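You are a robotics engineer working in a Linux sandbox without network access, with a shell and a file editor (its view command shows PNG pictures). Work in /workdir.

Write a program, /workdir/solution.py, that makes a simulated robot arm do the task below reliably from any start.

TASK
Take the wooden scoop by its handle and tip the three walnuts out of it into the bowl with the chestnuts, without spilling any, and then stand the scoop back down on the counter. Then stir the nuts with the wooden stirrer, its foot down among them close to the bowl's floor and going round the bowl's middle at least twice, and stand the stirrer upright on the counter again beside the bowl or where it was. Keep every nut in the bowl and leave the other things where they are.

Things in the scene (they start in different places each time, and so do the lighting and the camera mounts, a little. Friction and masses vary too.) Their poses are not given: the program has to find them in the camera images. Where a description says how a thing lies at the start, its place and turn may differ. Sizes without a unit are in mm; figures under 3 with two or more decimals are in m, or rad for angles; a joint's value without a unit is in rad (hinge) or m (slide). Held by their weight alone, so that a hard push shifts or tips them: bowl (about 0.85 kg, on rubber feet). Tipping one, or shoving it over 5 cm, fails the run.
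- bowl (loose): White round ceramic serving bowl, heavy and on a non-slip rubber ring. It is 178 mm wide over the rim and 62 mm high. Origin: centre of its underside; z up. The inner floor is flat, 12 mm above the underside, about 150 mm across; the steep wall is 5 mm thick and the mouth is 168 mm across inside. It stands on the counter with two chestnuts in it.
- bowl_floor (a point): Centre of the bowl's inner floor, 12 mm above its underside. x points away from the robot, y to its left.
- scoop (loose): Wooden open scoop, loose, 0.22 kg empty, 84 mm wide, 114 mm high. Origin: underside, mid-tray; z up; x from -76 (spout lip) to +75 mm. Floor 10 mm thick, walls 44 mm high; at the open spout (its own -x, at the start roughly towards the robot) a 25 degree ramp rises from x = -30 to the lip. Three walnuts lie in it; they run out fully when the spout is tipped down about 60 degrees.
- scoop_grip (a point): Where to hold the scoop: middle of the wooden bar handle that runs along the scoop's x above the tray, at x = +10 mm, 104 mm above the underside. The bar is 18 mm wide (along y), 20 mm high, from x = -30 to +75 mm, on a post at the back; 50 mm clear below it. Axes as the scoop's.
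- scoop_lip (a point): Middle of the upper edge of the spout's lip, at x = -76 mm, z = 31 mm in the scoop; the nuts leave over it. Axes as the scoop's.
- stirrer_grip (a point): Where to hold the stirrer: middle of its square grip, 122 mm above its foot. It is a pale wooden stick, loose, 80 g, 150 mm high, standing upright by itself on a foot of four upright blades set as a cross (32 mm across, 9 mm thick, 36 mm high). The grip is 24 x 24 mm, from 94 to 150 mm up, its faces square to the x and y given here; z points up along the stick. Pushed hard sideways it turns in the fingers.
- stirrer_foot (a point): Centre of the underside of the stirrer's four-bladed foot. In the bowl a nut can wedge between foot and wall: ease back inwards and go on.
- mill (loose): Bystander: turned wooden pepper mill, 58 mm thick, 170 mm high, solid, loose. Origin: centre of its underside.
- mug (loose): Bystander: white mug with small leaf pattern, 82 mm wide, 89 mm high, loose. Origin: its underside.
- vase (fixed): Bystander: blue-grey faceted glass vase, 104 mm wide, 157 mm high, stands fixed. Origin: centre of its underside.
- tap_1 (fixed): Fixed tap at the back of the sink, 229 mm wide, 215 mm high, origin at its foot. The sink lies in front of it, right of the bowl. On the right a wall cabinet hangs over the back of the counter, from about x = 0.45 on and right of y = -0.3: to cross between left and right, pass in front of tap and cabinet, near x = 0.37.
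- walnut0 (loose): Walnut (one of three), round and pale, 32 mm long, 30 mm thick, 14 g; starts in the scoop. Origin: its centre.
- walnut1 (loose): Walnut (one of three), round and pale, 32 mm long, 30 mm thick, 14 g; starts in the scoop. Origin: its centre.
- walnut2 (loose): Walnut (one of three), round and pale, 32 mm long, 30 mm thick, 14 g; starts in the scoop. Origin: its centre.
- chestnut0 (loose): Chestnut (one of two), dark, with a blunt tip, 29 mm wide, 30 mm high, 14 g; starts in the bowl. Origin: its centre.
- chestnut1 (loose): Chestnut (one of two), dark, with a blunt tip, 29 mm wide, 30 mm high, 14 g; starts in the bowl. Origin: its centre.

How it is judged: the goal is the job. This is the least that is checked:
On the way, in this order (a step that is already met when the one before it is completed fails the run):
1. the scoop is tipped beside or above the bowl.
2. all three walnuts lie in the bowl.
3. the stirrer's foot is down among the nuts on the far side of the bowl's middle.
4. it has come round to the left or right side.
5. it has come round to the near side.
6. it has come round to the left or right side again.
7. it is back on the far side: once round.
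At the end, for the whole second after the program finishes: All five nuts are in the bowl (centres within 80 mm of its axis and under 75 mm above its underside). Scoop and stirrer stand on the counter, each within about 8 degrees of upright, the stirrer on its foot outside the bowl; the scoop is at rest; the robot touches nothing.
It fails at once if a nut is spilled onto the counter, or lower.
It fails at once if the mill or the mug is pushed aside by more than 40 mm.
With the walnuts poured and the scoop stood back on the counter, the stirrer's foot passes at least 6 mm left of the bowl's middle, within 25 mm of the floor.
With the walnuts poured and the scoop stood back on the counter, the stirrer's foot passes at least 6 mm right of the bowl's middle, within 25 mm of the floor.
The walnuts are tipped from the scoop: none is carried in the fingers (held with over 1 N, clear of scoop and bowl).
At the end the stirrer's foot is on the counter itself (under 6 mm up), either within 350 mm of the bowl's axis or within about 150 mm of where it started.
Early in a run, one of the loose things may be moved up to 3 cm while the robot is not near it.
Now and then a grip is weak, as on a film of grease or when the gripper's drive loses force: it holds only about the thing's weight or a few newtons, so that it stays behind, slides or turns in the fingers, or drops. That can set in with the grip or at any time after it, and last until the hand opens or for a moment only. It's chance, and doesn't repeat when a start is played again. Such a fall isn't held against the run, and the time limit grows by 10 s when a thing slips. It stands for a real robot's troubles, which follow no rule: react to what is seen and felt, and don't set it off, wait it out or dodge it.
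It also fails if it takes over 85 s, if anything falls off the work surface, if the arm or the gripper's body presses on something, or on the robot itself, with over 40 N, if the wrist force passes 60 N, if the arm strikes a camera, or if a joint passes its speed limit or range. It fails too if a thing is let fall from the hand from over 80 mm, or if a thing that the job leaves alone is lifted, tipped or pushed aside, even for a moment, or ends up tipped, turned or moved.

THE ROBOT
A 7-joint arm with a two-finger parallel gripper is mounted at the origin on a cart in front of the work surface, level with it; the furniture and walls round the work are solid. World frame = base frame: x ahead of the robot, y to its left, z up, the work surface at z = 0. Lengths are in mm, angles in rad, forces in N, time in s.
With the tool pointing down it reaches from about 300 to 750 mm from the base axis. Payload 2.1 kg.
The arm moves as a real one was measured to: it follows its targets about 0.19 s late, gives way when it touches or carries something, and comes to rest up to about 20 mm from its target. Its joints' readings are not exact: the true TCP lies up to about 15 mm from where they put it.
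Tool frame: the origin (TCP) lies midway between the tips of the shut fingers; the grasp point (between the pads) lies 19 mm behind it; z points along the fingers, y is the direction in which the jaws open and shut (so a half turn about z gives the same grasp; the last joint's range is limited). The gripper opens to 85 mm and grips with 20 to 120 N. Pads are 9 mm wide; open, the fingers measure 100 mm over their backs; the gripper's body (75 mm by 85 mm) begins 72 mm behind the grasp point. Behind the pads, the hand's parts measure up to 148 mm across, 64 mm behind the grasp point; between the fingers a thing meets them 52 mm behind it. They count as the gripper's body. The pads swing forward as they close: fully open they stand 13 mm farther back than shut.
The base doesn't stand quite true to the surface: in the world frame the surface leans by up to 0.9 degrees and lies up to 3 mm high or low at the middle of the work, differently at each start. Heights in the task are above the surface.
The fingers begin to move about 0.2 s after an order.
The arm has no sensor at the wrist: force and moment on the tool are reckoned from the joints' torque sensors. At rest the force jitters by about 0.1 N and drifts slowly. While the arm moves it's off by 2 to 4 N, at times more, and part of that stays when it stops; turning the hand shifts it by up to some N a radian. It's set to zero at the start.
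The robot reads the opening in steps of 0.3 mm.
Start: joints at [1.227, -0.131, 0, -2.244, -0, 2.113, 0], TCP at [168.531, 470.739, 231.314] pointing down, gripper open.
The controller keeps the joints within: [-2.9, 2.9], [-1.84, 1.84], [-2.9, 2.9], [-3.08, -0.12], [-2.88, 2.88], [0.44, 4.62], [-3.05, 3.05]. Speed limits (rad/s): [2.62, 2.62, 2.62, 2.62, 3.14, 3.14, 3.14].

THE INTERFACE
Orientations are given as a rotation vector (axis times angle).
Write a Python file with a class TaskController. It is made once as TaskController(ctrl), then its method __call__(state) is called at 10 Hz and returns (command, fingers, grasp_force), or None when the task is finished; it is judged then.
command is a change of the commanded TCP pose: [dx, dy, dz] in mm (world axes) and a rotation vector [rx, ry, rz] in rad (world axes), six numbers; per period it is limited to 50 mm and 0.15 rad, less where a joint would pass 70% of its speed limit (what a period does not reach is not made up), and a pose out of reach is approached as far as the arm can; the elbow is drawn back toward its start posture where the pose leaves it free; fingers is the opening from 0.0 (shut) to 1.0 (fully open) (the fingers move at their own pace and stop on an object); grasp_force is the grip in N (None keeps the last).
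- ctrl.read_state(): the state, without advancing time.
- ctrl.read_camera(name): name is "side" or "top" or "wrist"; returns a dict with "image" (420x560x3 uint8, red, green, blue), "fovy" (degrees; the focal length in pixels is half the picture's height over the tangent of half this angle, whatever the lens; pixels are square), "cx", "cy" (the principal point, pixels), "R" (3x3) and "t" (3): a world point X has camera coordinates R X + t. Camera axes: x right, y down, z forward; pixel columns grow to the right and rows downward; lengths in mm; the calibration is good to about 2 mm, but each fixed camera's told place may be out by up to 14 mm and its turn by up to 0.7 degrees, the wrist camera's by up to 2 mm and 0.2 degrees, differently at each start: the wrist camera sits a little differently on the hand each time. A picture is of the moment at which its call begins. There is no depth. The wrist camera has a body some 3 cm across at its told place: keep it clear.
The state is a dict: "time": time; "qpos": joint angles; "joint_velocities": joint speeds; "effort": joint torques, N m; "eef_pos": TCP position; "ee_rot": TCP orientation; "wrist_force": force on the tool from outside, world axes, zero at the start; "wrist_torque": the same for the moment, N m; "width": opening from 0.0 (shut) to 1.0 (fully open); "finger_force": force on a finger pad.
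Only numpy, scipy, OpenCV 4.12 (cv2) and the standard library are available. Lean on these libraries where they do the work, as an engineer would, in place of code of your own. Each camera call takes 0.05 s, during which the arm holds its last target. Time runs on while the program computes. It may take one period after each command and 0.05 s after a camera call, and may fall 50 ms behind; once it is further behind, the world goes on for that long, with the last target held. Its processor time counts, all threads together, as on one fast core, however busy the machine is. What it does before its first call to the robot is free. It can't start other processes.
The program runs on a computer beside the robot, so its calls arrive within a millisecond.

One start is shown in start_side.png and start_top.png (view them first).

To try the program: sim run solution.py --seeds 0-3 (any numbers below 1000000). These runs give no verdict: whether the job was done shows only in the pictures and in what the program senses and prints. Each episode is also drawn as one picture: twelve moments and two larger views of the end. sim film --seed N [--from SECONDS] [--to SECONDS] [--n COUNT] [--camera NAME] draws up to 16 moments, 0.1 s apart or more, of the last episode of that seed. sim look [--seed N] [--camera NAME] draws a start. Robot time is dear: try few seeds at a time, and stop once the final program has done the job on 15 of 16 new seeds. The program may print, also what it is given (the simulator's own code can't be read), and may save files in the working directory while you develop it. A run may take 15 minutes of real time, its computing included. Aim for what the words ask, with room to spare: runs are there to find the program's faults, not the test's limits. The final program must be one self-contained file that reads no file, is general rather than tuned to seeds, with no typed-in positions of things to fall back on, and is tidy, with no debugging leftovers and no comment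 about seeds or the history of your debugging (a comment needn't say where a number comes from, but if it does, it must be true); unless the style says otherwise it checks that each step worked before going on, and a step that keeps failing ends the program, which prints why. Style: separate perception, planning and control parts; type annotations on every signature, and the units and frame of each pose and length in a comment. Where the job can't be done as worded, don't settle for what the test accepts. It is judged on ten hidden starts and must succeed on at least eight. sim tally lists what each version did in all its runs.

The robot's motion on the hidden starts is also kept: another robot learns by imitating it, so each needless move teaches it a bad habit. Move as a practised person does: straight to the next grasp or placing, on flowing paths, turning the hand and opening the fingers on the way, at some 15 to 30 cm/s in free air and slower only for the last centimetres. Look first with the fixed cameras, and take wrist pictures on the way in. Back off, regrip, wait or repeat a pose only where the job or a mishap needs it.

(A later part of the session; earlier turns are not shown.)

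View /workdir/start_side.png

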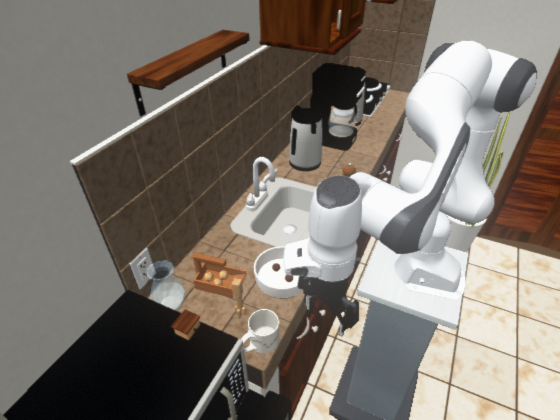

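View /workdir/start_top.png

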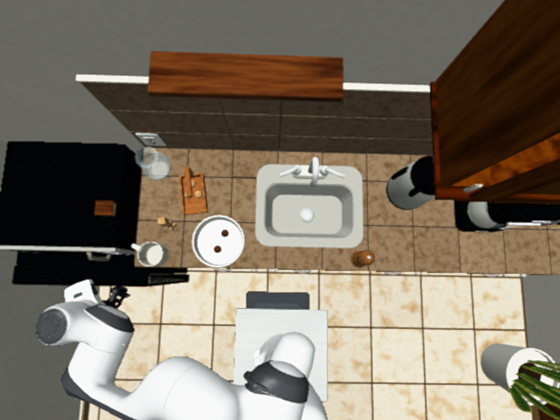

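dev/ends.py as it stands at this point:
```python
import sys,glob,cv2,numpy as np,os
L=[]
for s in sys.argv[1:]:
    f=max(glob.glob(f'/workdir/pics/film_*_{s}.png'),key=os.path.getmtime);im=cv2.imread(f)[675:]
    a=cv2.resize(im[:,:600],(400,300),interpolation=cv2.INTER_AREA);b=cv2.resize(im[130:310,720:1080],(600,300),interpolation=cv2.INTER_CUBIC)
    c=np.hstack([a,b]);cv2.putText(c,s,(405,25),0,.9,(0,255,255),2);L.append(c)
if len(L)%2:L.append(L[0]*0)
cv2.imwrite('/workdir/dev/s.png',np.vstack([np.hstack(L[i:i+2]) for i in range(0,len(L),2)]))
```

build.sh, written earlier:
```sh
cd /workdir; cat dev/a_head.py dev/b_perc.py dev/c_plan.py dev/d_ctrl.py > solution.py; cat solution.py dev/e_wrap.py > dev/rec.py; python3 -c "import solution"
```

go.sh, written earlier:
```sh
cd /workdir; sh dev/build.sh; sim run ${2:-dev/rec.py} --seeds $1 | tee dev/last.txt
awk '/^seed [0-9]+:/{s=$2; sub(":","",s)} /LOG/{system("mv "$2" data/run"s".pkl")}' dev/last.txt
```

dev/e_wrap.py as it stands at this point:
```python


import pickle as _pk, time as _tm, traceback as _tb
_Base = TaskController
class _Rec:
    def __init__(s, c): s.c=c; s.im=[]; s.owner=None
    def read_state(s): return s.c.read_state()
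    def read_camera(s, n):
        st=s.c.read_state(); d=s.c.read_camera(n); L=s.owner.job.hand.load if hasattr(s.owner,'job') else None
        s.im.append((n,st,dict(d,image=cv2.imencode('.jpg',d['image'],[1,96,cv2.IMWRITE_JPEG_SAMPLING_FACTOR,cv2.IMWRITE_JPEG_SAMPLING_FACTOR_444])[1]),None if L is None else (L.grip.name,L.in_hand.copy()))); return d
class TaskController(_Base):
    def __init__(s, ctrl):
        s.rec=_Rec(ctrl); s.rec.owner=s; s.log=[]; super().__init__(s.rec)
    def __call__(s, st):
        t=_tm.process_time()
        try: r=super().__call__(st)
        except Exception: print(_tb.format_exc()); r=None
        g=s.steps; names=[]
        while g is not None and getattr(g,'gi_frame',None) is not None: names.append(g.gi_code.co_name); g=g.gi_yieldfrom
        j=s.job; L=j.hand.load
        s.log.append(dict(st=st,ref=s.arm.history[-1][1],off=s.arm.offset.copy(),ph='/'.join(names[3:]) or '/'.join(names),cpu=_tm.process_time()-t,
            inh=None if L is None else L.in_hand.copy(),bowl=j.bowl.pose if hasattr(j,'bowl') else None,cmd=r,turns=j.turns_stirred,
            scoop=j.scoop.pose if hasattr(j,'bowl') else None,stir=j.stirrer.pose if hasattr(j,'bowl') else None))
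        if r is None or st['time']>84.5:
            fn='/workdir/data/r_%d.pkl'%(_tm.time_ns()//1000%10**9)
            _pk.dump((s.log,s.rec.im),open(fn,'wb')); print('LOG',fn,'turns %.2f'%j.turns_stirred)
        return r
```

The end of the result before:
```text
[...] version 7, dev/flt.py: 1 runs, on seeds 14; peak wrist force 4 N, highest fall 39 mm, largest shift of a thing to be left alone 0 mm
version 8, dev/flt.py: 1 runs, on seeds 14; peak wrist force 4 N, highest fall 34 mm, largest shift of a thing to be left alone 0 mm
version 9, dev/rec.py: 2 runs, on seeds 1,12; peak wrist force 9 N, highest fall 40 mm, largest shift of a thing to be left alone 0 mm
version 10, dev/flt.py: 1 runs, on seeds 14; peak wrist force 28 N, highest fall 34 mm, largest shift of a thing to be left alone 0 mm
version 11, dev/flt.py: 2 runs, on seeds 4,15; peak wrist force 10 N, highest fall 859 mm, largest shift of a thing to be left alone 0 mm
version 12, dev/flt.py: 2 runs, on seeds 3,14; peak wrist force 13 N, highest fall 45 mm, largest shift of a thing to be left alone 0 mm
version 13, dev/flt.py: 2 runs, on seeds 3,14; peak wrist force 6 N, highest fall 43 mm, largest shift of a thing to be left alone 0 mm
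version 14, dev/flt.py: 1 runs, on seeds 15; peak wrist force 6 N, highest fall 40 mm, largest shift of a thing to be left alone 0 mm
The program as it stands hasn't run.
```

```bash
cd /workdir && python3 - <<'E'
p='dev/e_wrap.py'; s=open(p).read()
s=s.replace("class _Rec:","_own=[]\n_ji=Job.__init__\ndef _jinit(j,robot,*a):\n    _ji(j,robot,*a); robot.owner.job=j\nJob.__init__=_jinit\nclass _Rec:")
open(p,'w').write(s)
E
sh dev/build.sh; python3 - <<'E'
import ast,re
src=open('/workdir/solution.py').read();t=ast.parse(src)
for n in ast.walk(t):
    if isinstance(n,ast.FunctionDef):
        if n.returns is None or any(a.annotation is None and a.arg!='self' for a in n.args.args): print('unannot',n.name)
names=set(re.findall(r'^\s*(?:def |class )?([A-Za-z_]\w*)\b(?= =|\(|:)',src,re.M))
print([n for n in names if len(re.findall(r'\b'+n+r'\b',src))<2])
print([i for i,l in enumerate(src.split('\n')) if len(l)>100])
E
sim run solution.py --seeds 100-103 && python3 dev/ends.py 100 101 102 103
```

```text
['__call__', 'TaskController']
[]
seed 100: ran (31.84 s, 0.09 s of it while the program computed)
  peaks (forces smoothed over 0.04 s; joint_speed as a share of its limit): {'wrist_N': 5.15, 'joint_speed': 0.51}
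seed 101: ran (34.3 s)
  peaks (forces smoothed over 0.04 s; joint_speed as a share of its limit): {'wrist_N': 4.28, 'joint_speed': 0.48}
  printed:
    4.3 s: scoop: the grip has lost its force
    18.5 s: stirrer: the grip has lost its force
seed 102: ran (35.75 s)
  peaks (forces smoothed over 0.04 s; joint_speed as a share of its limit): {'wrist_N': 5.48, 'joint_speed': 0.51}
seed 103: ran (37.6 s, 0.05 s of it while the program computed)
  peaks (forces smoothed over 0.04 s; joint_speed as a share of its limit): {'wrist_N': 6.24, 'joint_speed': 0.53}
  printed:
    17.9 s: stirrer: the grip has lost its force
seed 100 drawn, picture: /workdir/pics/film_45_100.png
seed 101 drawn, picture: /workdir/pics/film_45_101.png
seed 102 drawn, picture: /workdir/pics/film_45_102.png
seed 103 drawn, picture: /workdir/pics/film_45_103.png
4 run
```

View /workdir/dev/s.png

View /workdir/pics/film_45_101.png

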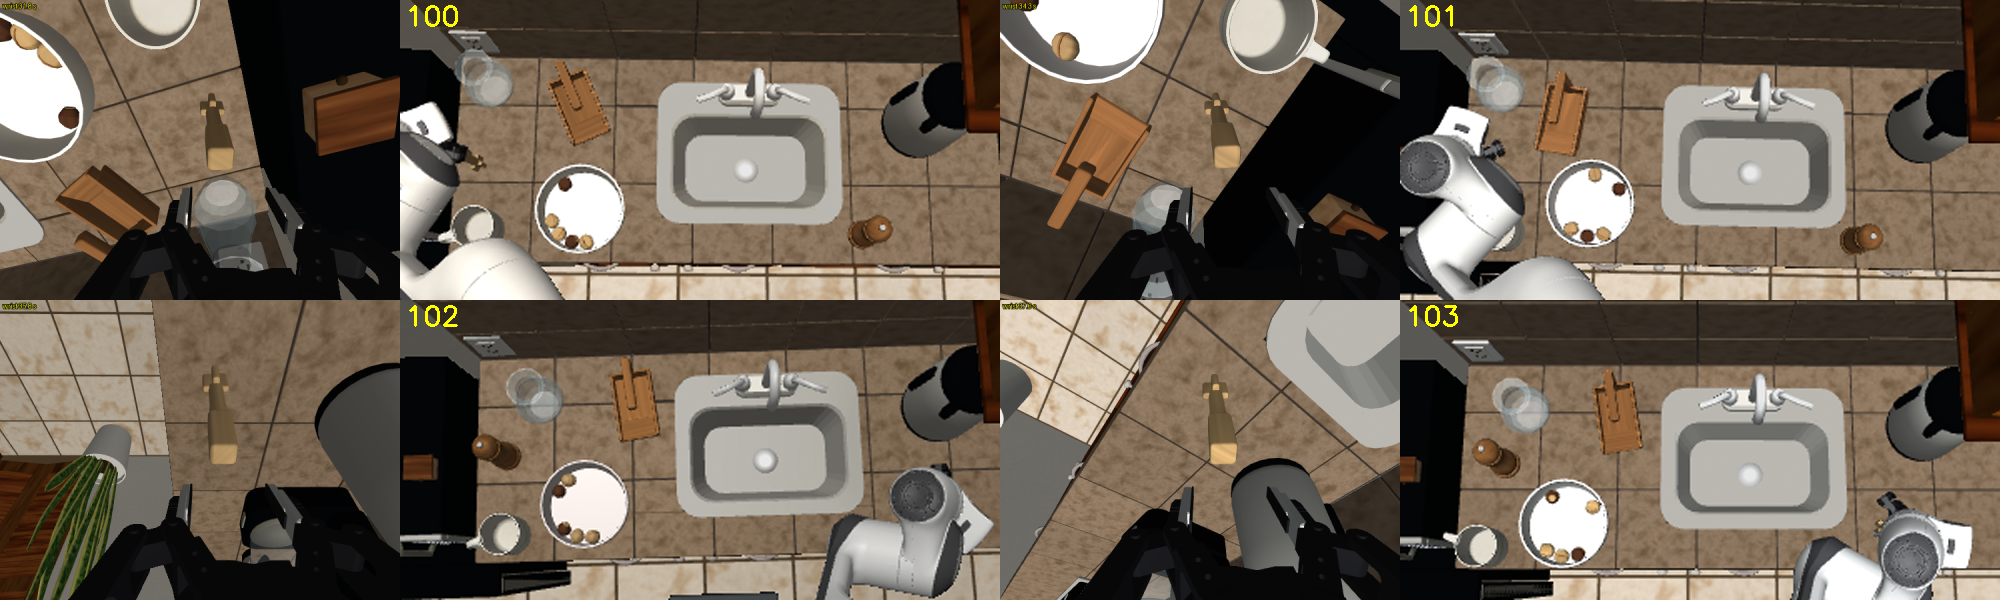

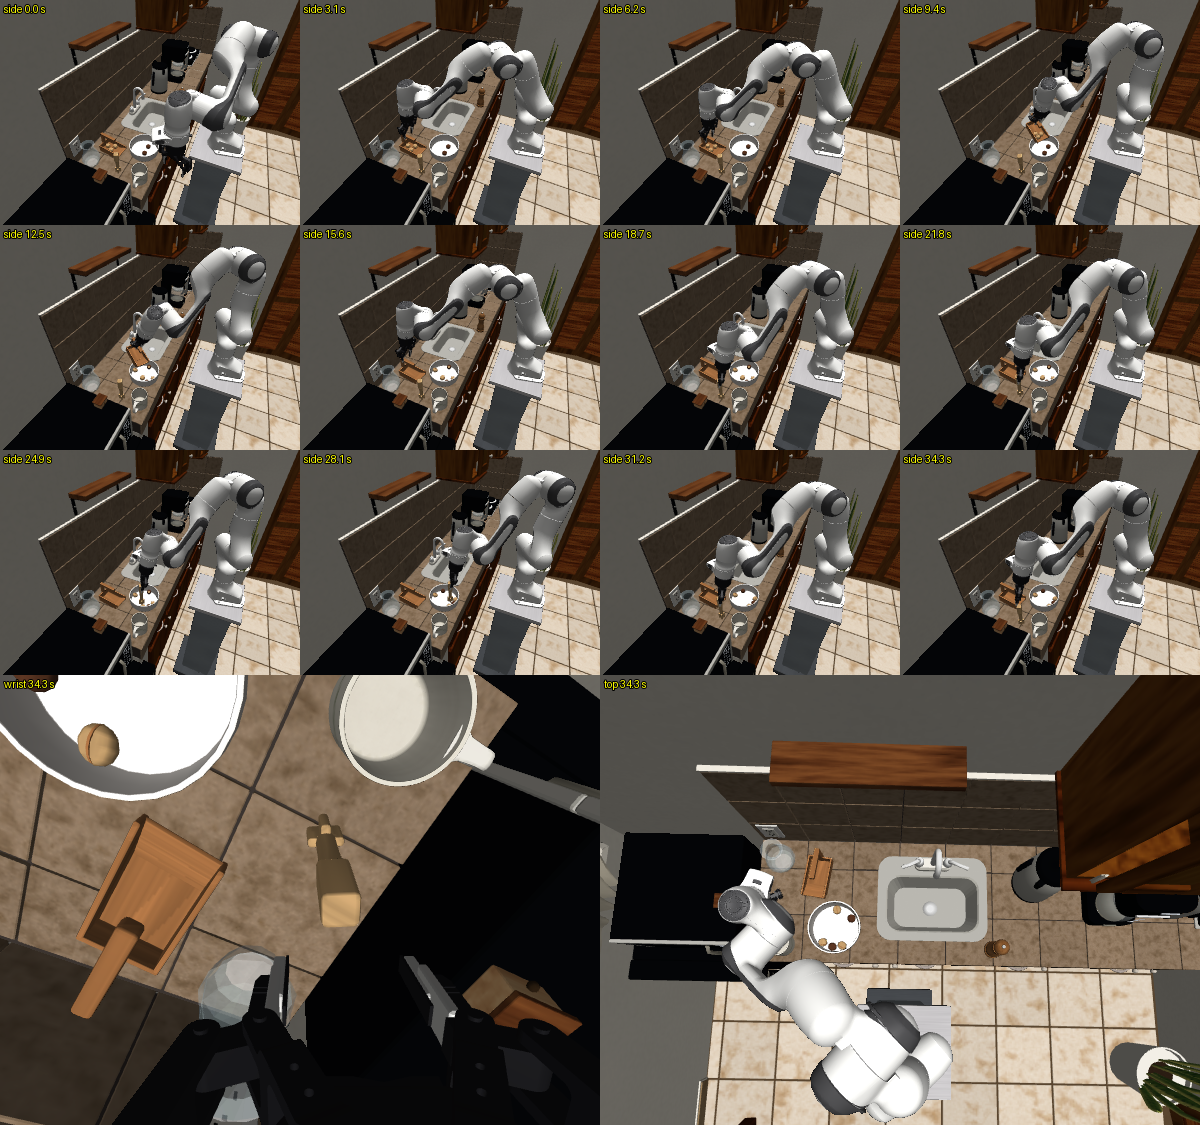

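```bash
cd /workdir && sim run solution.py --seeds 104-109 && python3 dev/ends.py 104 105 106 107 108 109
```

View /workdir/dev/s.png

```text
seed 104: ran (29.95 s, 0.05 s of it while the program computed)
  peaks (forces smoothed over 0.04 s; joint_speed as a share of its limit): {'wrist_N': 4.07, 'joint_speed': 0.45}
seed 105: ran (35.95 s, 0.05 s of it while the program computed)
  peaks (forces smoothed over 0.04 s; joint_speed as a share of its limit): {'wrist_N': 4.85, 'joint_speed': 0.48}
seed 106: ran (29.7 s)
  peaks (forces smoothed over 0.04 s; joint_speed as a share of its limit): {'wrist_N': 4.42, 'joint_speed': 0.48}
seed 107: ran (31.01 s, 0.06 s of it while the program computed)
  peaks (forces smoothed over 0.04 s; joint_speed as a share of its limit): {'wrist_N': 4.22, 'joint_speed': 0.56}
seed 108: ran (35.85 s, 0.05 s of it while the program computed)
  peaks (forces smoothed over 0.04 s; joint_speed as a share of its limit): {'wrist_N': 4.44, 'joint_speed': 0.46}
seed 109: ran (29.05 s)
  peaks (forces smoothed over 0.04 s; joint_speed as a share of its limit): {'wrist_N': 4.55, 'joint_speed': 0.47}
seed 104 drawn, picture: /workdir/pics/film_51_104.png
seed 105 drawn, picture: /workdir/pics/film_51_105.png
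seed 106 drawn, picture: /workdir/pics/film_51_106.png
seed 107 drawn, picture: /workdir/pics/film_51_107.png
seed 108 drawn, picture: /workdir/pics/film_51_108.png
seed 109 drawn, picture: /workdir/pics/film_51_109.png
6 run
```

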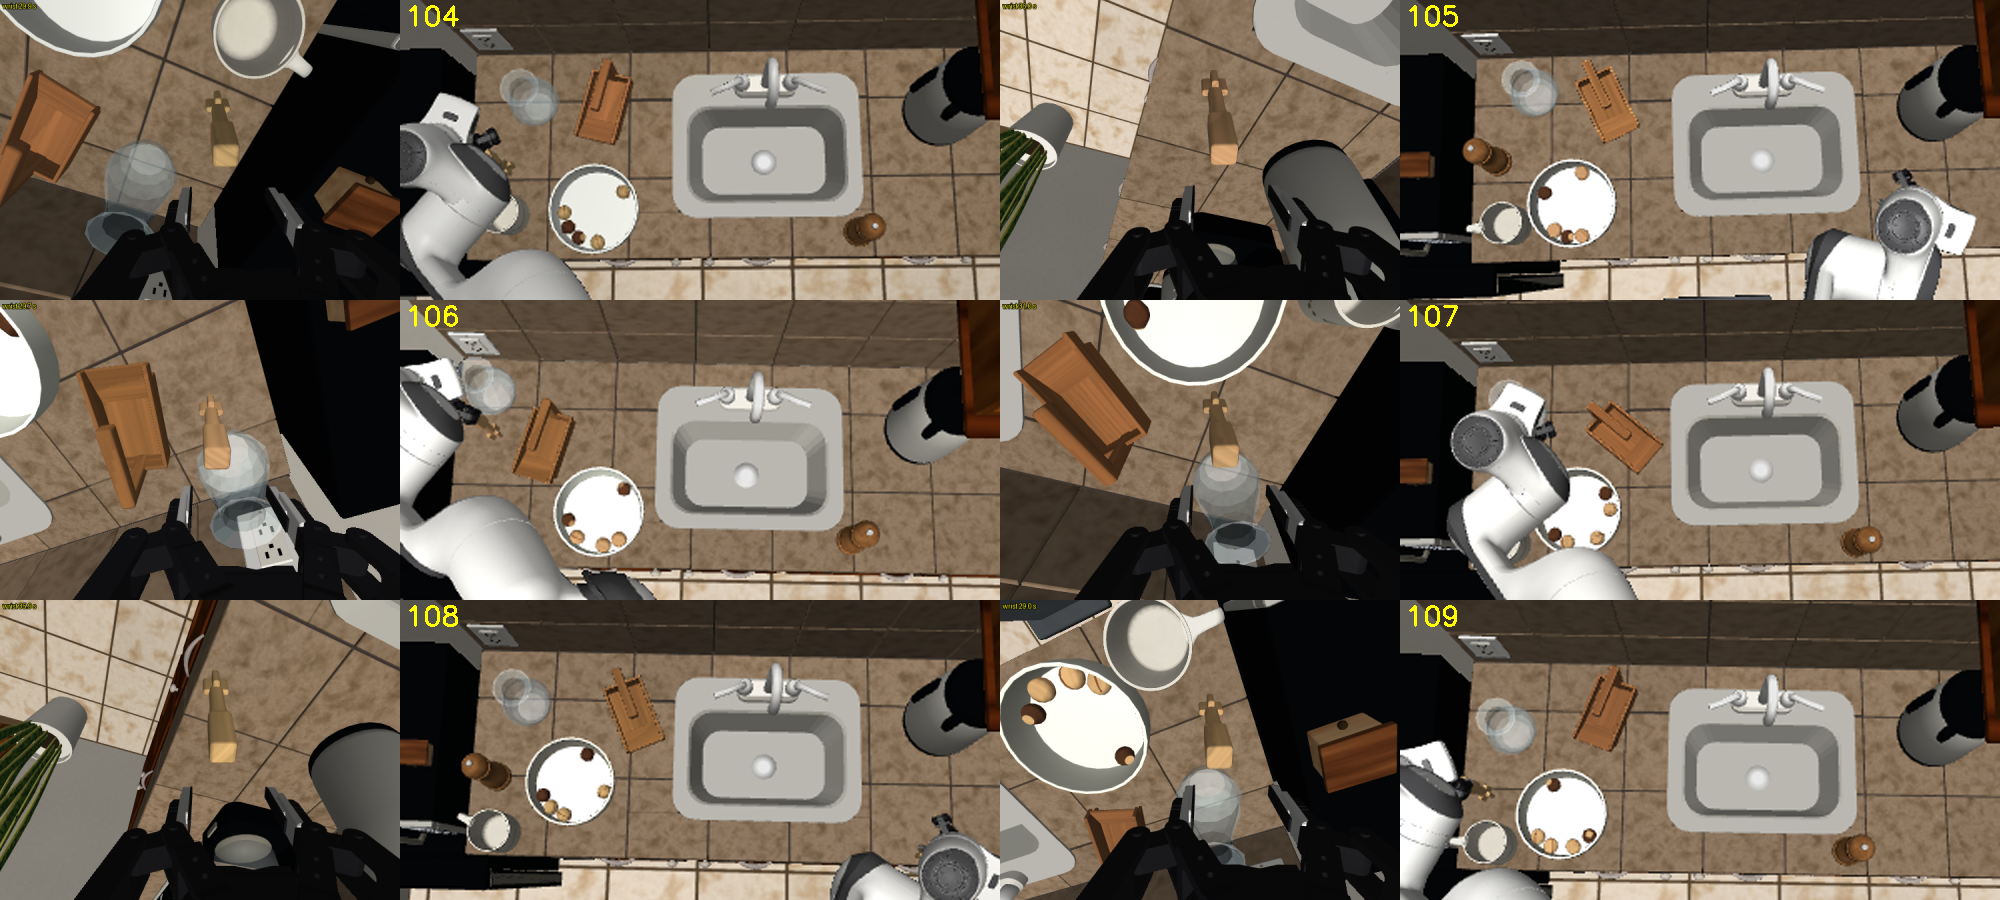

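```bash
cd /workdir && sim run solution.py --seeds 110-115 && python3 dev/ends.py 110 111 112 113 114 115; sim tally | tail -3
```

View /workdir/dev/s.png

```text
seed 110: ran (33.6 s)
  peaks (forces smoothed over 0.04 s; joint_speed as a share of its limit): {'wrist_N': 4.63, 'joint_speed': 0.48}
  printed:
    10.4 s: scoop: it has moved in the fingers
    16.6 s: stirrer: the grip has lost its force
seed 111: ran (21.42 s, 0.07 s of it while the program computed)
  peaks (forces smoothed over 0.04 s; joint_speed as a share of its limit): {'wrist_N': 3.96, 'joint_speed': 0.48}
  printed:
    17.2 s: stirrer: it is not seen in the fingers
    20.1 s: stopped: the wrist camera does not find the stirrer
seed 112: ran (29.1 s, 0.05 s of it while the program computed)
  peaks (forces smoothed over 0.04 s; joint_speed as a share of its limit): {'wrist_N': 4.74, 'joint_speed': 0.53}
seed 113: ran (33.5 s)
  peaks (forces smoothed over 0.04 s; joint_speed as a share of its limit): {'wrist_N': 4.67, 'joint_speed': 0.49}
seed 114: ran (35.25 s, 0.05 s of it while the program computed)
  peaks (forces smoothed over 0.04 s; joint_speed as a share of its limit): {'wrist_N': 11.23, 'joint_speed': 0.64}
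seed 115: ran (31.15 s)
  peaks (forces smoothed over 0.04 s; joint_speed as a share of its limit): {'wrist_N': 3.76, 'joint_speed': 0.51}
  printed:
    15.2 s: stirrer: the grip has lost its force
seed 110 drawn, picture: /workdir/pics/film_57_110.png
seed 111 drawn, picture: /workdir/pics/film_57_111.png
seed 112 drawn, picture: /workdir/pics/film_57_112.png
seed 113 drawn, picture: /workdir/pics/film_57_113.png
seed 114 drawn, picture: /workdir/pics/film_57_114.png
seed 115 drawn, picture: /workdir/pics/film_57_115.png
6 run
version 13, dev/flt.py: 2 runs, on seeds 3,14; peak wrist force 6 N, highest fall 43 mm, largest shift of a thing to be left alone 0 mm
version 14, dev/flt.py: 1 runs, on seeds 15; peak wrist force 6 N, highest fall 40 mm, largest shift of a thing to be left alone 0 mm
version 15, solution.py as it stands: 16 runs, on seeds 100-115; peak wrist force 11 N, highest fall 47 mm, largest shift of a thing to be left alone 1 mm
```

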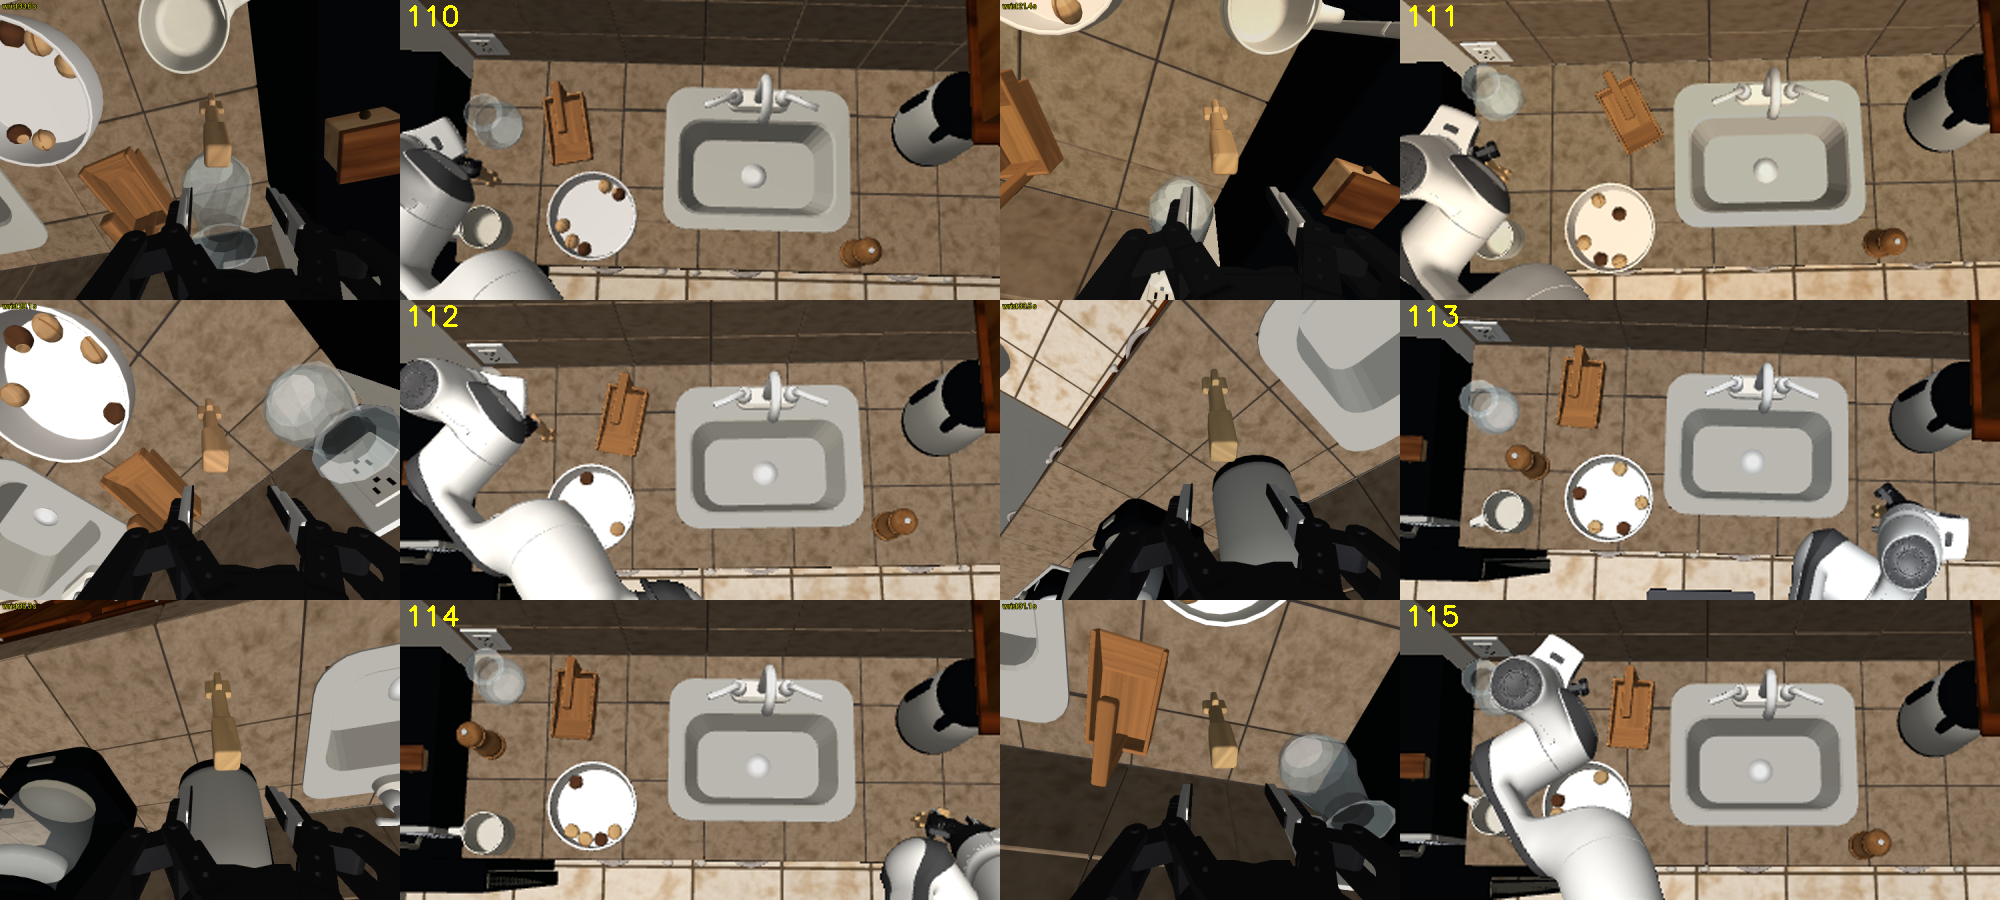

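```bash
cd /workdir && sim film --seed 115 --from 17 --to 31 --n 16 --camera wrist; sim film --seed 110 --from 8.5 --to 14 --n 16 --camera side;  sim film --seed 114 --from 14 --to 35 --n 16 --camera side; sh dev/go.sh 111; cat dev/show.py
```

```text
picture: /workdir/pics/part_2_115.png
picture: /workdir/pics/part_3_110.png
picture: /workdir/pics/part_4_114.png
seed 111: ran (21.4 s, 0.05 s of it while the program computed)
  peaks (forces smoothed over 0.04 s; joint_speed as a share of its limit): {'wrist_N': 3.95, 'joint_speed': 0.48}
  printed:
    17.1 s: stirrer: it is not seen in the fingers
    20.1 s: stopped: the wrist camera does not find the stirrer
    LOG /workdir/data/r_639628716.pkl turns 0.00
seed 111 drawn, picture: /workdir/pics/film_58_111.png
1 run
import sys,pickle;sys.path.insert(0,'/workdir')
from solution import *
np.set_printoptions(precision=1,suppress=True,linewidth=220,floatmode='fixed')
def load(s):
    log,im=pickle.load(open(f'/workdir/data/run{s}.pkl','rb'))
    for x in im:
        if x[2]['image'].ndim<3: x[2]['image']=cv2.imdecode(x[2]['image'],1)
    return log,im
def tool(st): return displaced(np.eye(4),np.r_[st['eef_pos'],st['ee_rot']])
def table(s,a=0,b=99,step=1):
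    log,_=load(s)
    for e in log[::step]:
        st=e['st']
        if not a<=st['time']<=b: continue
        T=tool(st);o='' 
        if e['inh'] is not None:
            H=T@e['inh'];o='obj %s tilt %.0f'%(H[:3,3],np.degrees(tilt_of(H)))
        print('%5.2f %-24s'%(st['time'],e['ph'][-24:]),st['eef_pos'],'off',e['off'][:3],'F',st['wrist_force'],'w%.1f f%.0f'%(st['width']*85,st['finger_force']),'qd%.1f c%.0f'%(abs(st['joint_velocities']).max(),e['cpu']*1e3),o)
def frames(s,a,b,n=12,fit=True):
    _,im=load(s);im=[x for x in im if x[0]=='wrist' and a<=x[1]['time']<=b];L=[]
    for i in np.unique(np.linspace(0,len(im)-1,n).round().astype(int)):
        _,st,c,h=im[i];v=View(c);I=(255*(c['image'][...,::-1]/255.)**.8).astype('u1').copy();txt='%.1f'%st['time']
        if h:
            sh=SCOOP if h[0]=='scoop' else STIRRER;T=tool(st);r=locate_held(v,sh,T,h[1]);p=T@(h[1] if r is None else r)
            for u in v.project(outline(v,sh,p)[0]): cv2.circle(I,(int(u[0]+.5),int(u[1]+.5)),1,(0,0,255) if r is None else (0,255,0),-1)
            if sh is SCOOP: txt+=' nuts %.3f'%walnut_share(v,p)
        cv2.putText(I,txt,(5,20),0,.7,(0,255,255),2);L.append(I)
    while len(L)%4: L.append(L[0]*0)
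    cv2.imwrite('/workdir/dev/t.png',cv2.resize(np.vstack([np.hstack(L[i:i+4]) for i in range(0,len(L),4)]),None,fx=.85,fy=.85,interpolation=cv2.INTER_AREA))
def held(s,a=0,b=99):
    _,im=load(s)
    for n,st,c,h in im:
        if h and n=='wrist' and a<=st['time']<=b:
            sh=SCOOP if h[0]=='scoop' else STIRRER;T=tool(st);v=View(c);r=locate_held(v,sh,T,h[1])
            if r is None: print('%.2f'%st['time'],h[0],None);continue
            f=fit_outline(v,sh.cue(v.rgb),sh,T@r,np.eye(6)*1e-3,(3,))
            print('%.2f'%st['time'],h[0],transform(r,sh.anchor),np.degrees(twist_between(h[1],r)[3:]),'vis %.2f sup %.2f'%(f.visible,f.support),'%.3f'%walnut_share(v,T@r) if sh is SCOOP else '')
if __name__=='__main__': exec(sys.argv[1])
```

View /workdir/pics/part_2_115.png

View /workdir/pics/part_3_110.png

View /workdir/pics/part_4_114.png

```bash
cd /workdir && ls data; cat > dev/v1.py <<'E'
import sys;sys.path.insert(0,'/workdir/dev')
from show import *
log,im=load(111)
im=[x for x in im if x[0]=='wrist' and 14.5<x[1]['time']<18.5]
L=[];M=[]
for i in np.linspace(0,len(im)-1,6).round().astype(int):
    _,st,c,h=im[i];v=View(c);e=min(log,key=lambda e:abs(e['st']['time']-st['time']))
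    I=c['image'][...,::-1].copy();C=cv2.cvtColor(np.clip(paleness(v.rgb)*2,0,255).astype('u1'),cv2.COLOR_GRAY2BGR)
    f=fit_outline(v,paleness(v.rgb),STIRRER,e['stir'],STANDING,(10,5,3,3))
    print(st['time'],f.visible,f.support,f.pose[:3,3],e['stir'][:3,3])
    for u in v.project(outline(v,STIRRER,f.pose)[0]): C[int(u[1]+.5),int(u[0]+.5)]=(0,0,255)
    u=v.project(transform(e['stir'],np.array([0,0,110.]))).astype(int); u=np.clip(u,[80,110],[480,310])
    sl=np.s_[u[1]-110:u[1]+110,u[0]-80:u[0]+80]
    L.append(I[sl]);M.append(C[sl])
cv2.imwrite('dev/t.png',cv2.resize(np.vstack([np.hstack(L),np.hstack(M)]),None,fx=2,fy=2,interpolation=cv2.INTER_NEAREST))
E
python3 dev/v1.py
```

View /workdir/dev/t.png

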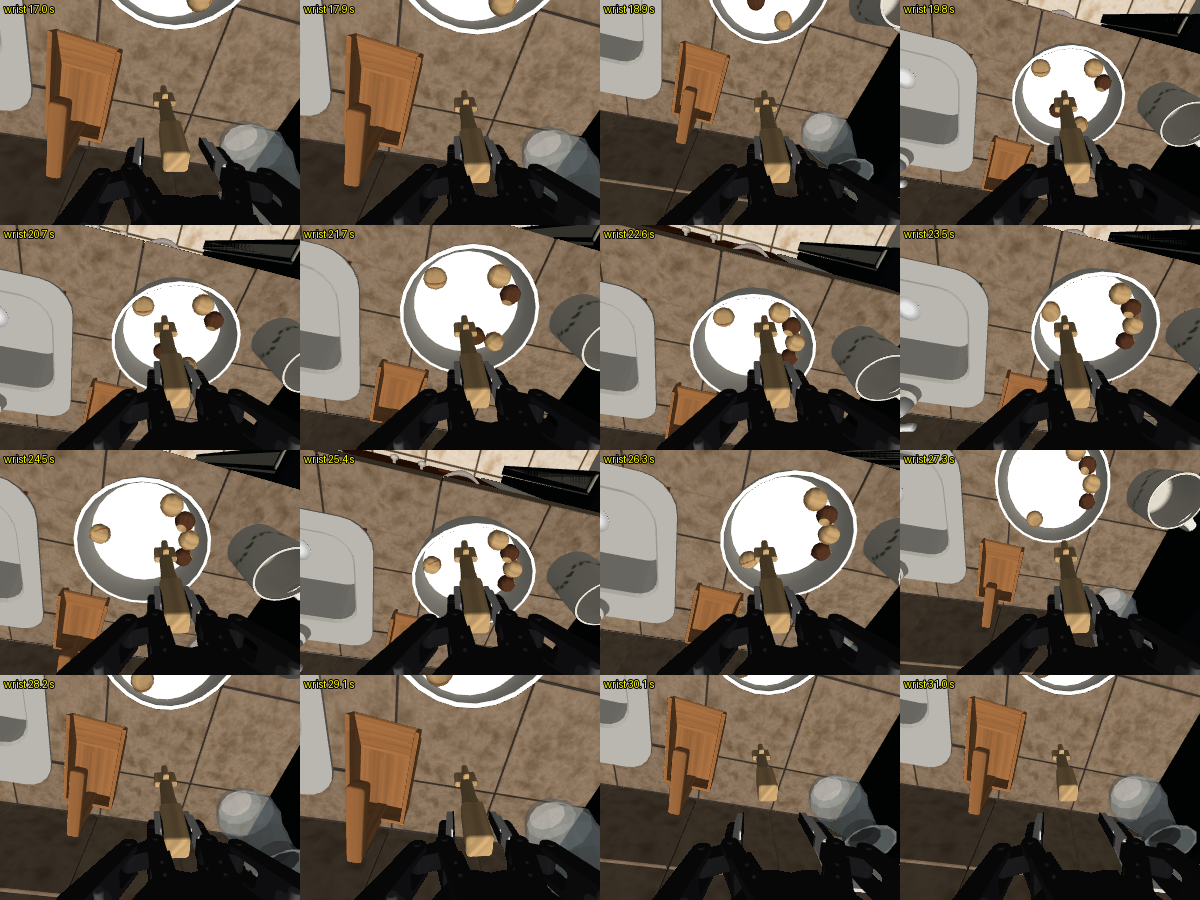

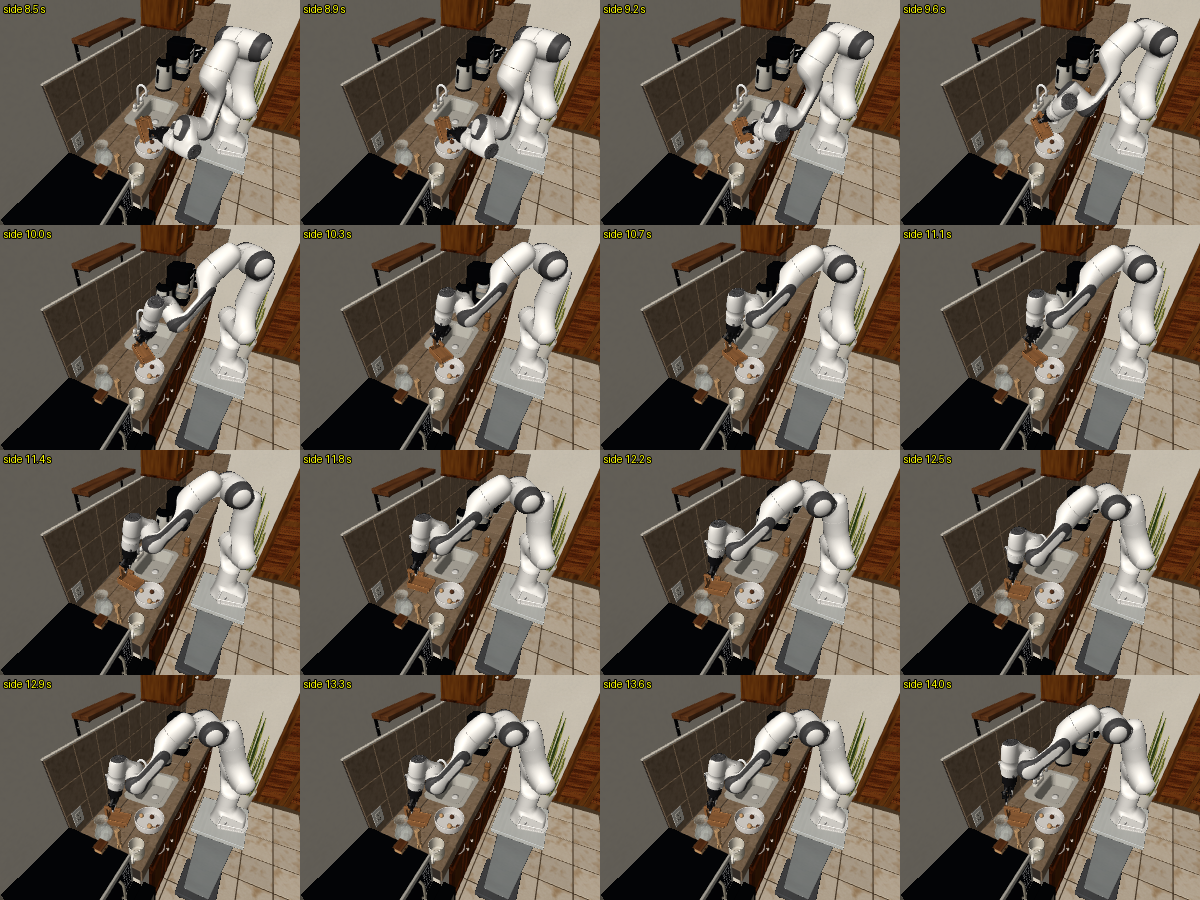

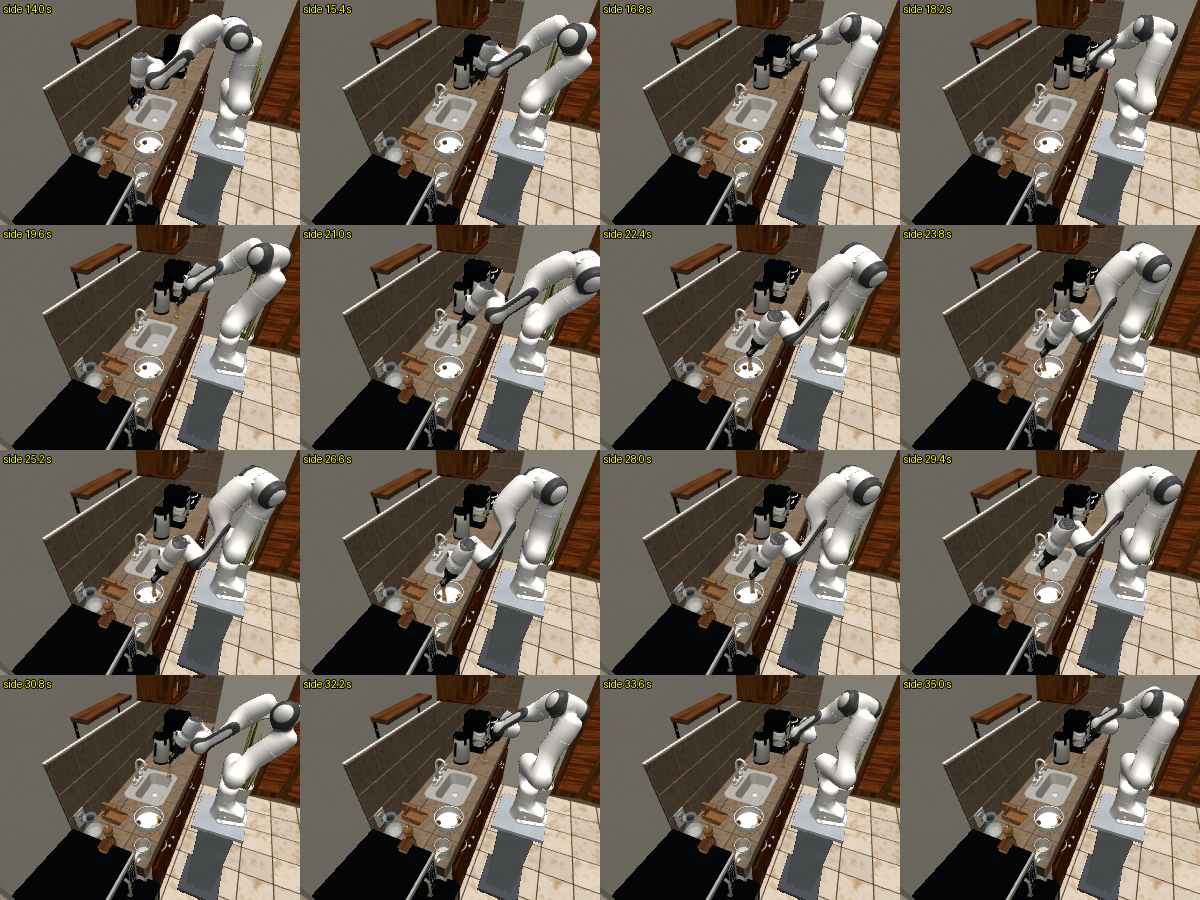

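```text
p_577_254.pkl
p_593_200.pkl
p_621_286.pkl
run0.pkl
run1.pkl
run10.pkl
run11.pkl
run111.pkl
run12.pkl
run13.pkl
run14.pkl
run15.pkl
run3.pkl
run5.pkl
run6.pkl
run7.pkl
run8.pkl
run9.pkl
s0.pkl
s1.pkl
s10.pkl
s11.pkl
s2.pkl
s3.pkl
s4.pkl
s5.pkl
s6.pkl
s7.pkl
s8.pkl
s9.pkl
14.65 0.0 0.0 [516.8 451.3  11.7] [516.8 451.3  11.7]
15.15 0.7311827956989247 0.7941176470588235 [492.3 439.5  25.1] [488.9 436.2  21.6]
15.9 1.0 0.6575342465753424 [487.3 450.5   7.7] [492.1 453.3   5.3]
17.1 1.0 0.46464646464646464 [497.0 455.7   4.7] [492.1 453.3   5.3]
17.95 1.0 0.6105263157894737 [497.8 455.0   5.2] [492.1 453.3   5.3]
18.45 1.0 0.6103896103896104 [499.2 453.5   6.8] [492.1 453.3   5.3]
```

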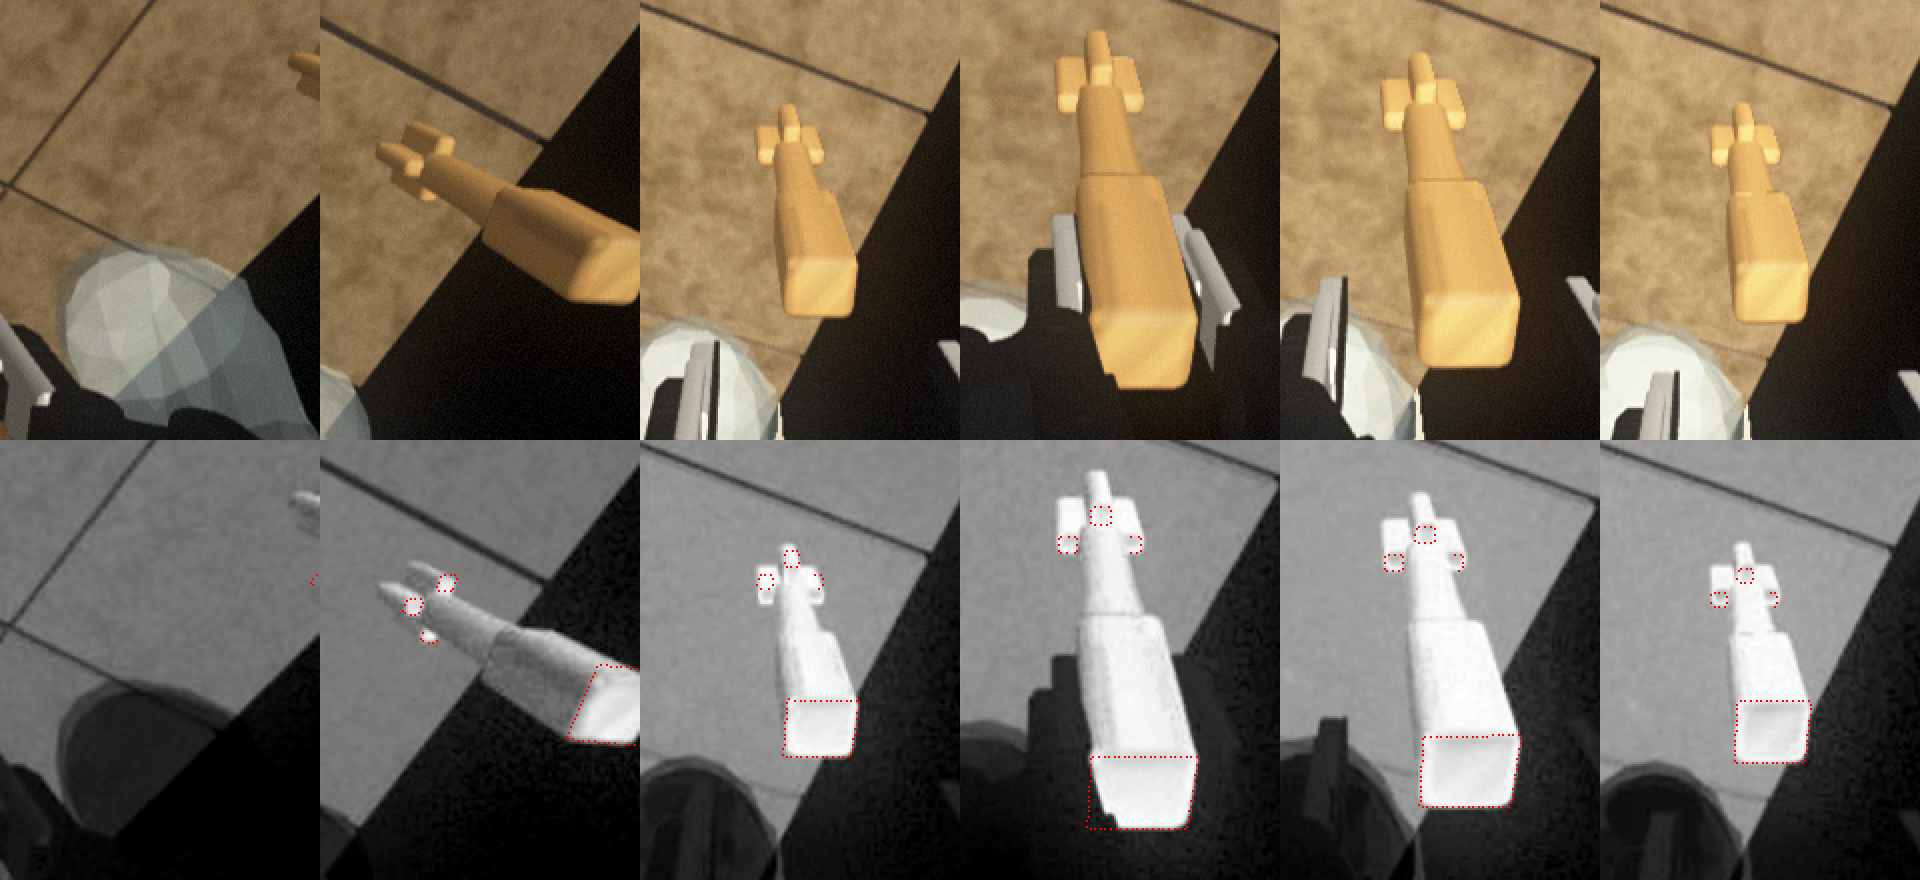

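```bash
cd /workdir && cat > dev/v2.py <<'E'
import sys;sys.path.insert(0,'/workdir/dev')
from show import *
import dataclasses,solution as S
def p0(rgb):
    r,g,b=cv2.split(rgb);return np.minimum(3.2*g-r-2*b,r-b)
cues={'old':p0,'prod':lambda c:p0(c)*c[...,1]/160,'prod2':lambda c:p0(c)*(c[...,1]/160)**2,'add':lambda c:p0(c)+0.6*c[...,1]}
for s in [111,0,1,3,5,6,7,8,9,10,11,12,13,14,15]:
  try:
    log,im=load(s)
    if len(im[0])<4: continue
  except Exception as e: print(s,e);continue
  out='%3d'%s
  items=[]
  for n,st,c,h in im:
    if n!='wrist':continue
    e=min(log,key=lambda e:abs(e['st']['time']-st['time']));T=tool(st)
    if h and h[0]=='stirrer': items.append((View(c),T,h[1],None))
    elif not h and e['stir'] is not None and norm((T-e['stir'])[:2,3])<60 and st['time']>12: items.append((View(c),T,None,e['stir']))
  held_=[i for i in items if i[2] is not None][::4];st_=[i for i in items if i[2] is None][:14]
  for k,cue in cues.items():
    sh=dataclasses.replace(STIRRER,cue=cue);A=[];B=[];Z=[]
    for v,T,h,_ in held_:
        r=locate_held(v,sh,T,h)
        A.append(0 if r is None else fit_outline(v,cue(v.rgb),sh,T@r,np.eye(6)*1e-3,(3,)).support)
        if r is not None: Z.append(r[2,3]-h[2,3])
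    for v,T,_,p in st_:
        f=fit_outline(v,cue(v.rgb),sh,p,STANDING,(10,5,3,3))
        if f.visible>.65:B.append(f.support)
    q=lambda a:'%.2f/%.2f'%(np.percentile(a,10),np.median(a)) if len(a) else '    -    '
    out+=' | %s H %s S %s dz%+.1f'%(k,q(A),q(B),np.median(Z) if Z else 0)
  print(out,flush=True)
E
OMP_NUM_THREADS=1 python3 dev/v2.py; sim look --help 2>&1 | head
```

```text
111 | old H     -     S 0.60/0.63 dz+0.0 | prod H     -     S 0.66/0.73 dz+0.0 | prod2 H     -     S 0.80/0.90 dz+0.0 | add H     -     S 0.67/0.73 dz+0.0
  0 | old H 0.76/0.78 S 0.85/0.96 dz-0.1 | prod H 0.64/0.69 S 0.88/0.93 dz+0.1 | prod2 H 0.00/0.00 S 0.84/0.85 dz+1.5 | add H 0.77/0.81 S 0.89/0.97 dz-0.0
  1 | old H 0.77/0.82 S 0.88/0.93 dz+0.4 | prod H 0.77/0.82 S 0.85/0.91 dz+0.2 | prod2 H 0.66/0.73 S 0.82/0.85 dz+0.3 | add H 0.74/0.78 S 0.91/0.94 dz+0.4
  3 | old H 0.78/0.84 S 0.76/0.92 dz-0.2 | prod H 0.87/0.91 S 0.86/0.94 dz+5.1 | prod2 H 0.84/0.87 S 0.90/0.94 dz+6.6 | add H 0.84/0.85 S 0.78/0.92 dz-0.1
  5 | old H 0.89/0.91 S 0.80/0.83 dz-0.2 | prod H 0.75/0.79 S 0.91/0.92 dz-0.9 | prod2 H 0.80/0.81 S 0.93/0.96 dz-1.8 | add H 0.90/0.93 S 0.90/0.93 dz-0.2
  6 | old H 0.75/0.88 S 0.79/0.91 dz+0.1 | prod H 0.81/0.93 S 0.86/0.95 dz+0.0 | prod2 H 0.73/0.89 S 0.90/0.97 dz-0.1 | add H 0.86/0.90 S 0.89/0.95 dz+0.1
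  7 | old H 0.84/0.88 S 0.90/0.95 dz-0.1 | prod H 0.87/0.89 S 0.94/0.98 dz-0.2 | prod2 H 0.86/0.88 S 0.93/0.96 dz-0.3 | add H 0.83/0.88 S 0.91/0.96 dz-0.1
  8 | old H 0.86/0.88 S 0.94/0.99 dz+0.1 | prod H 0.86/0.86 S 0.94/0.97 dz+0.0 | prod2 H 0.79/0.85 S 0.95/0.96 dz-0.0 | add H 0.86/0.88 S 0.93/0.98 dz+0.1
  9 | old H 0.77/0.82 S 0.87/0.95 dz-0.0 | prod H 0.82/0.86 S 0.88/0.96 dz-0.1 | prod2 H 0.79/0.82 S 0.87/0.95 dz-0.1 | add H 0.78/0.82 S 0.88/0.96 dz+0.0
 10 | old H 0.80/0.85 S 0.89/0.93 dz+0.0 | prod H 0.78/0.85 S 0.90/0.95 dz+0.1 | prod2 H 0.25/0.70 S 0.86/0.90 dz+0.1 | add H 0.79/0.85 S 0.82/0.96 dz+0.1
 11 | old H 0.78/0.81 S 0.82/0.89 dz-0.2 | prod H 0.70/0.78 S 0.79/0.90 dz-0.0 | prod2 H 0.00/0.64 S 0.83/0.92 dz+0.1 | add H 0.75/0.81 S 0.83/0.94 dz-0.1
 12 | old H 0.85/0.88 S 0.89/0.93 dz-0.1 | prod H 0.90/0.93 S 0.95/0.96 dz-0.2 | prod2 H 0.72/0.80 S 0.93/0.96 dz-0.4 | add H 0.85/0.87 S 0.89/0.93 dz-0.0
 13 | old H 0.82/0.86 S 0.85/0.91 dz+0.1 | prod H 0.89/0.92 S 0.90/0.93 dz-0.1 | prod2 H 0.91/0.93 S 0.89/0.93 dz-0.3 | add H 0.81/0.88 S 0.85/0.91 dz+0.1
 14 | old H 0.78/0.85 S 0.85/0.90 dz-0.6 | prod H 0.83/0.89 S 0.92/0.94 dz-0.7 | prod2 H 0.00/0.76 S 0.88/0.90 dz-0.8 | add H 0.76/0.83 S 0.88/0.92 dz-0.5
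 15 | old H 0.80/0.84 S 0.84/0.85 dz-0.1 | prod H 0.88/0.91 S 0.92/0.95 dz-0.1 | prod2 H 0.82/0.87 S 0.84/0.94 dz-0.2 | add H 0.78/0.85 S 0.80/0.87 dz+0.0
usage: sim look [-h] [--seed SEED] [--camera CAMERA]

options:
  -h, --help       show this help message and exit
  --seed SEED
  --camera CAMERA
```

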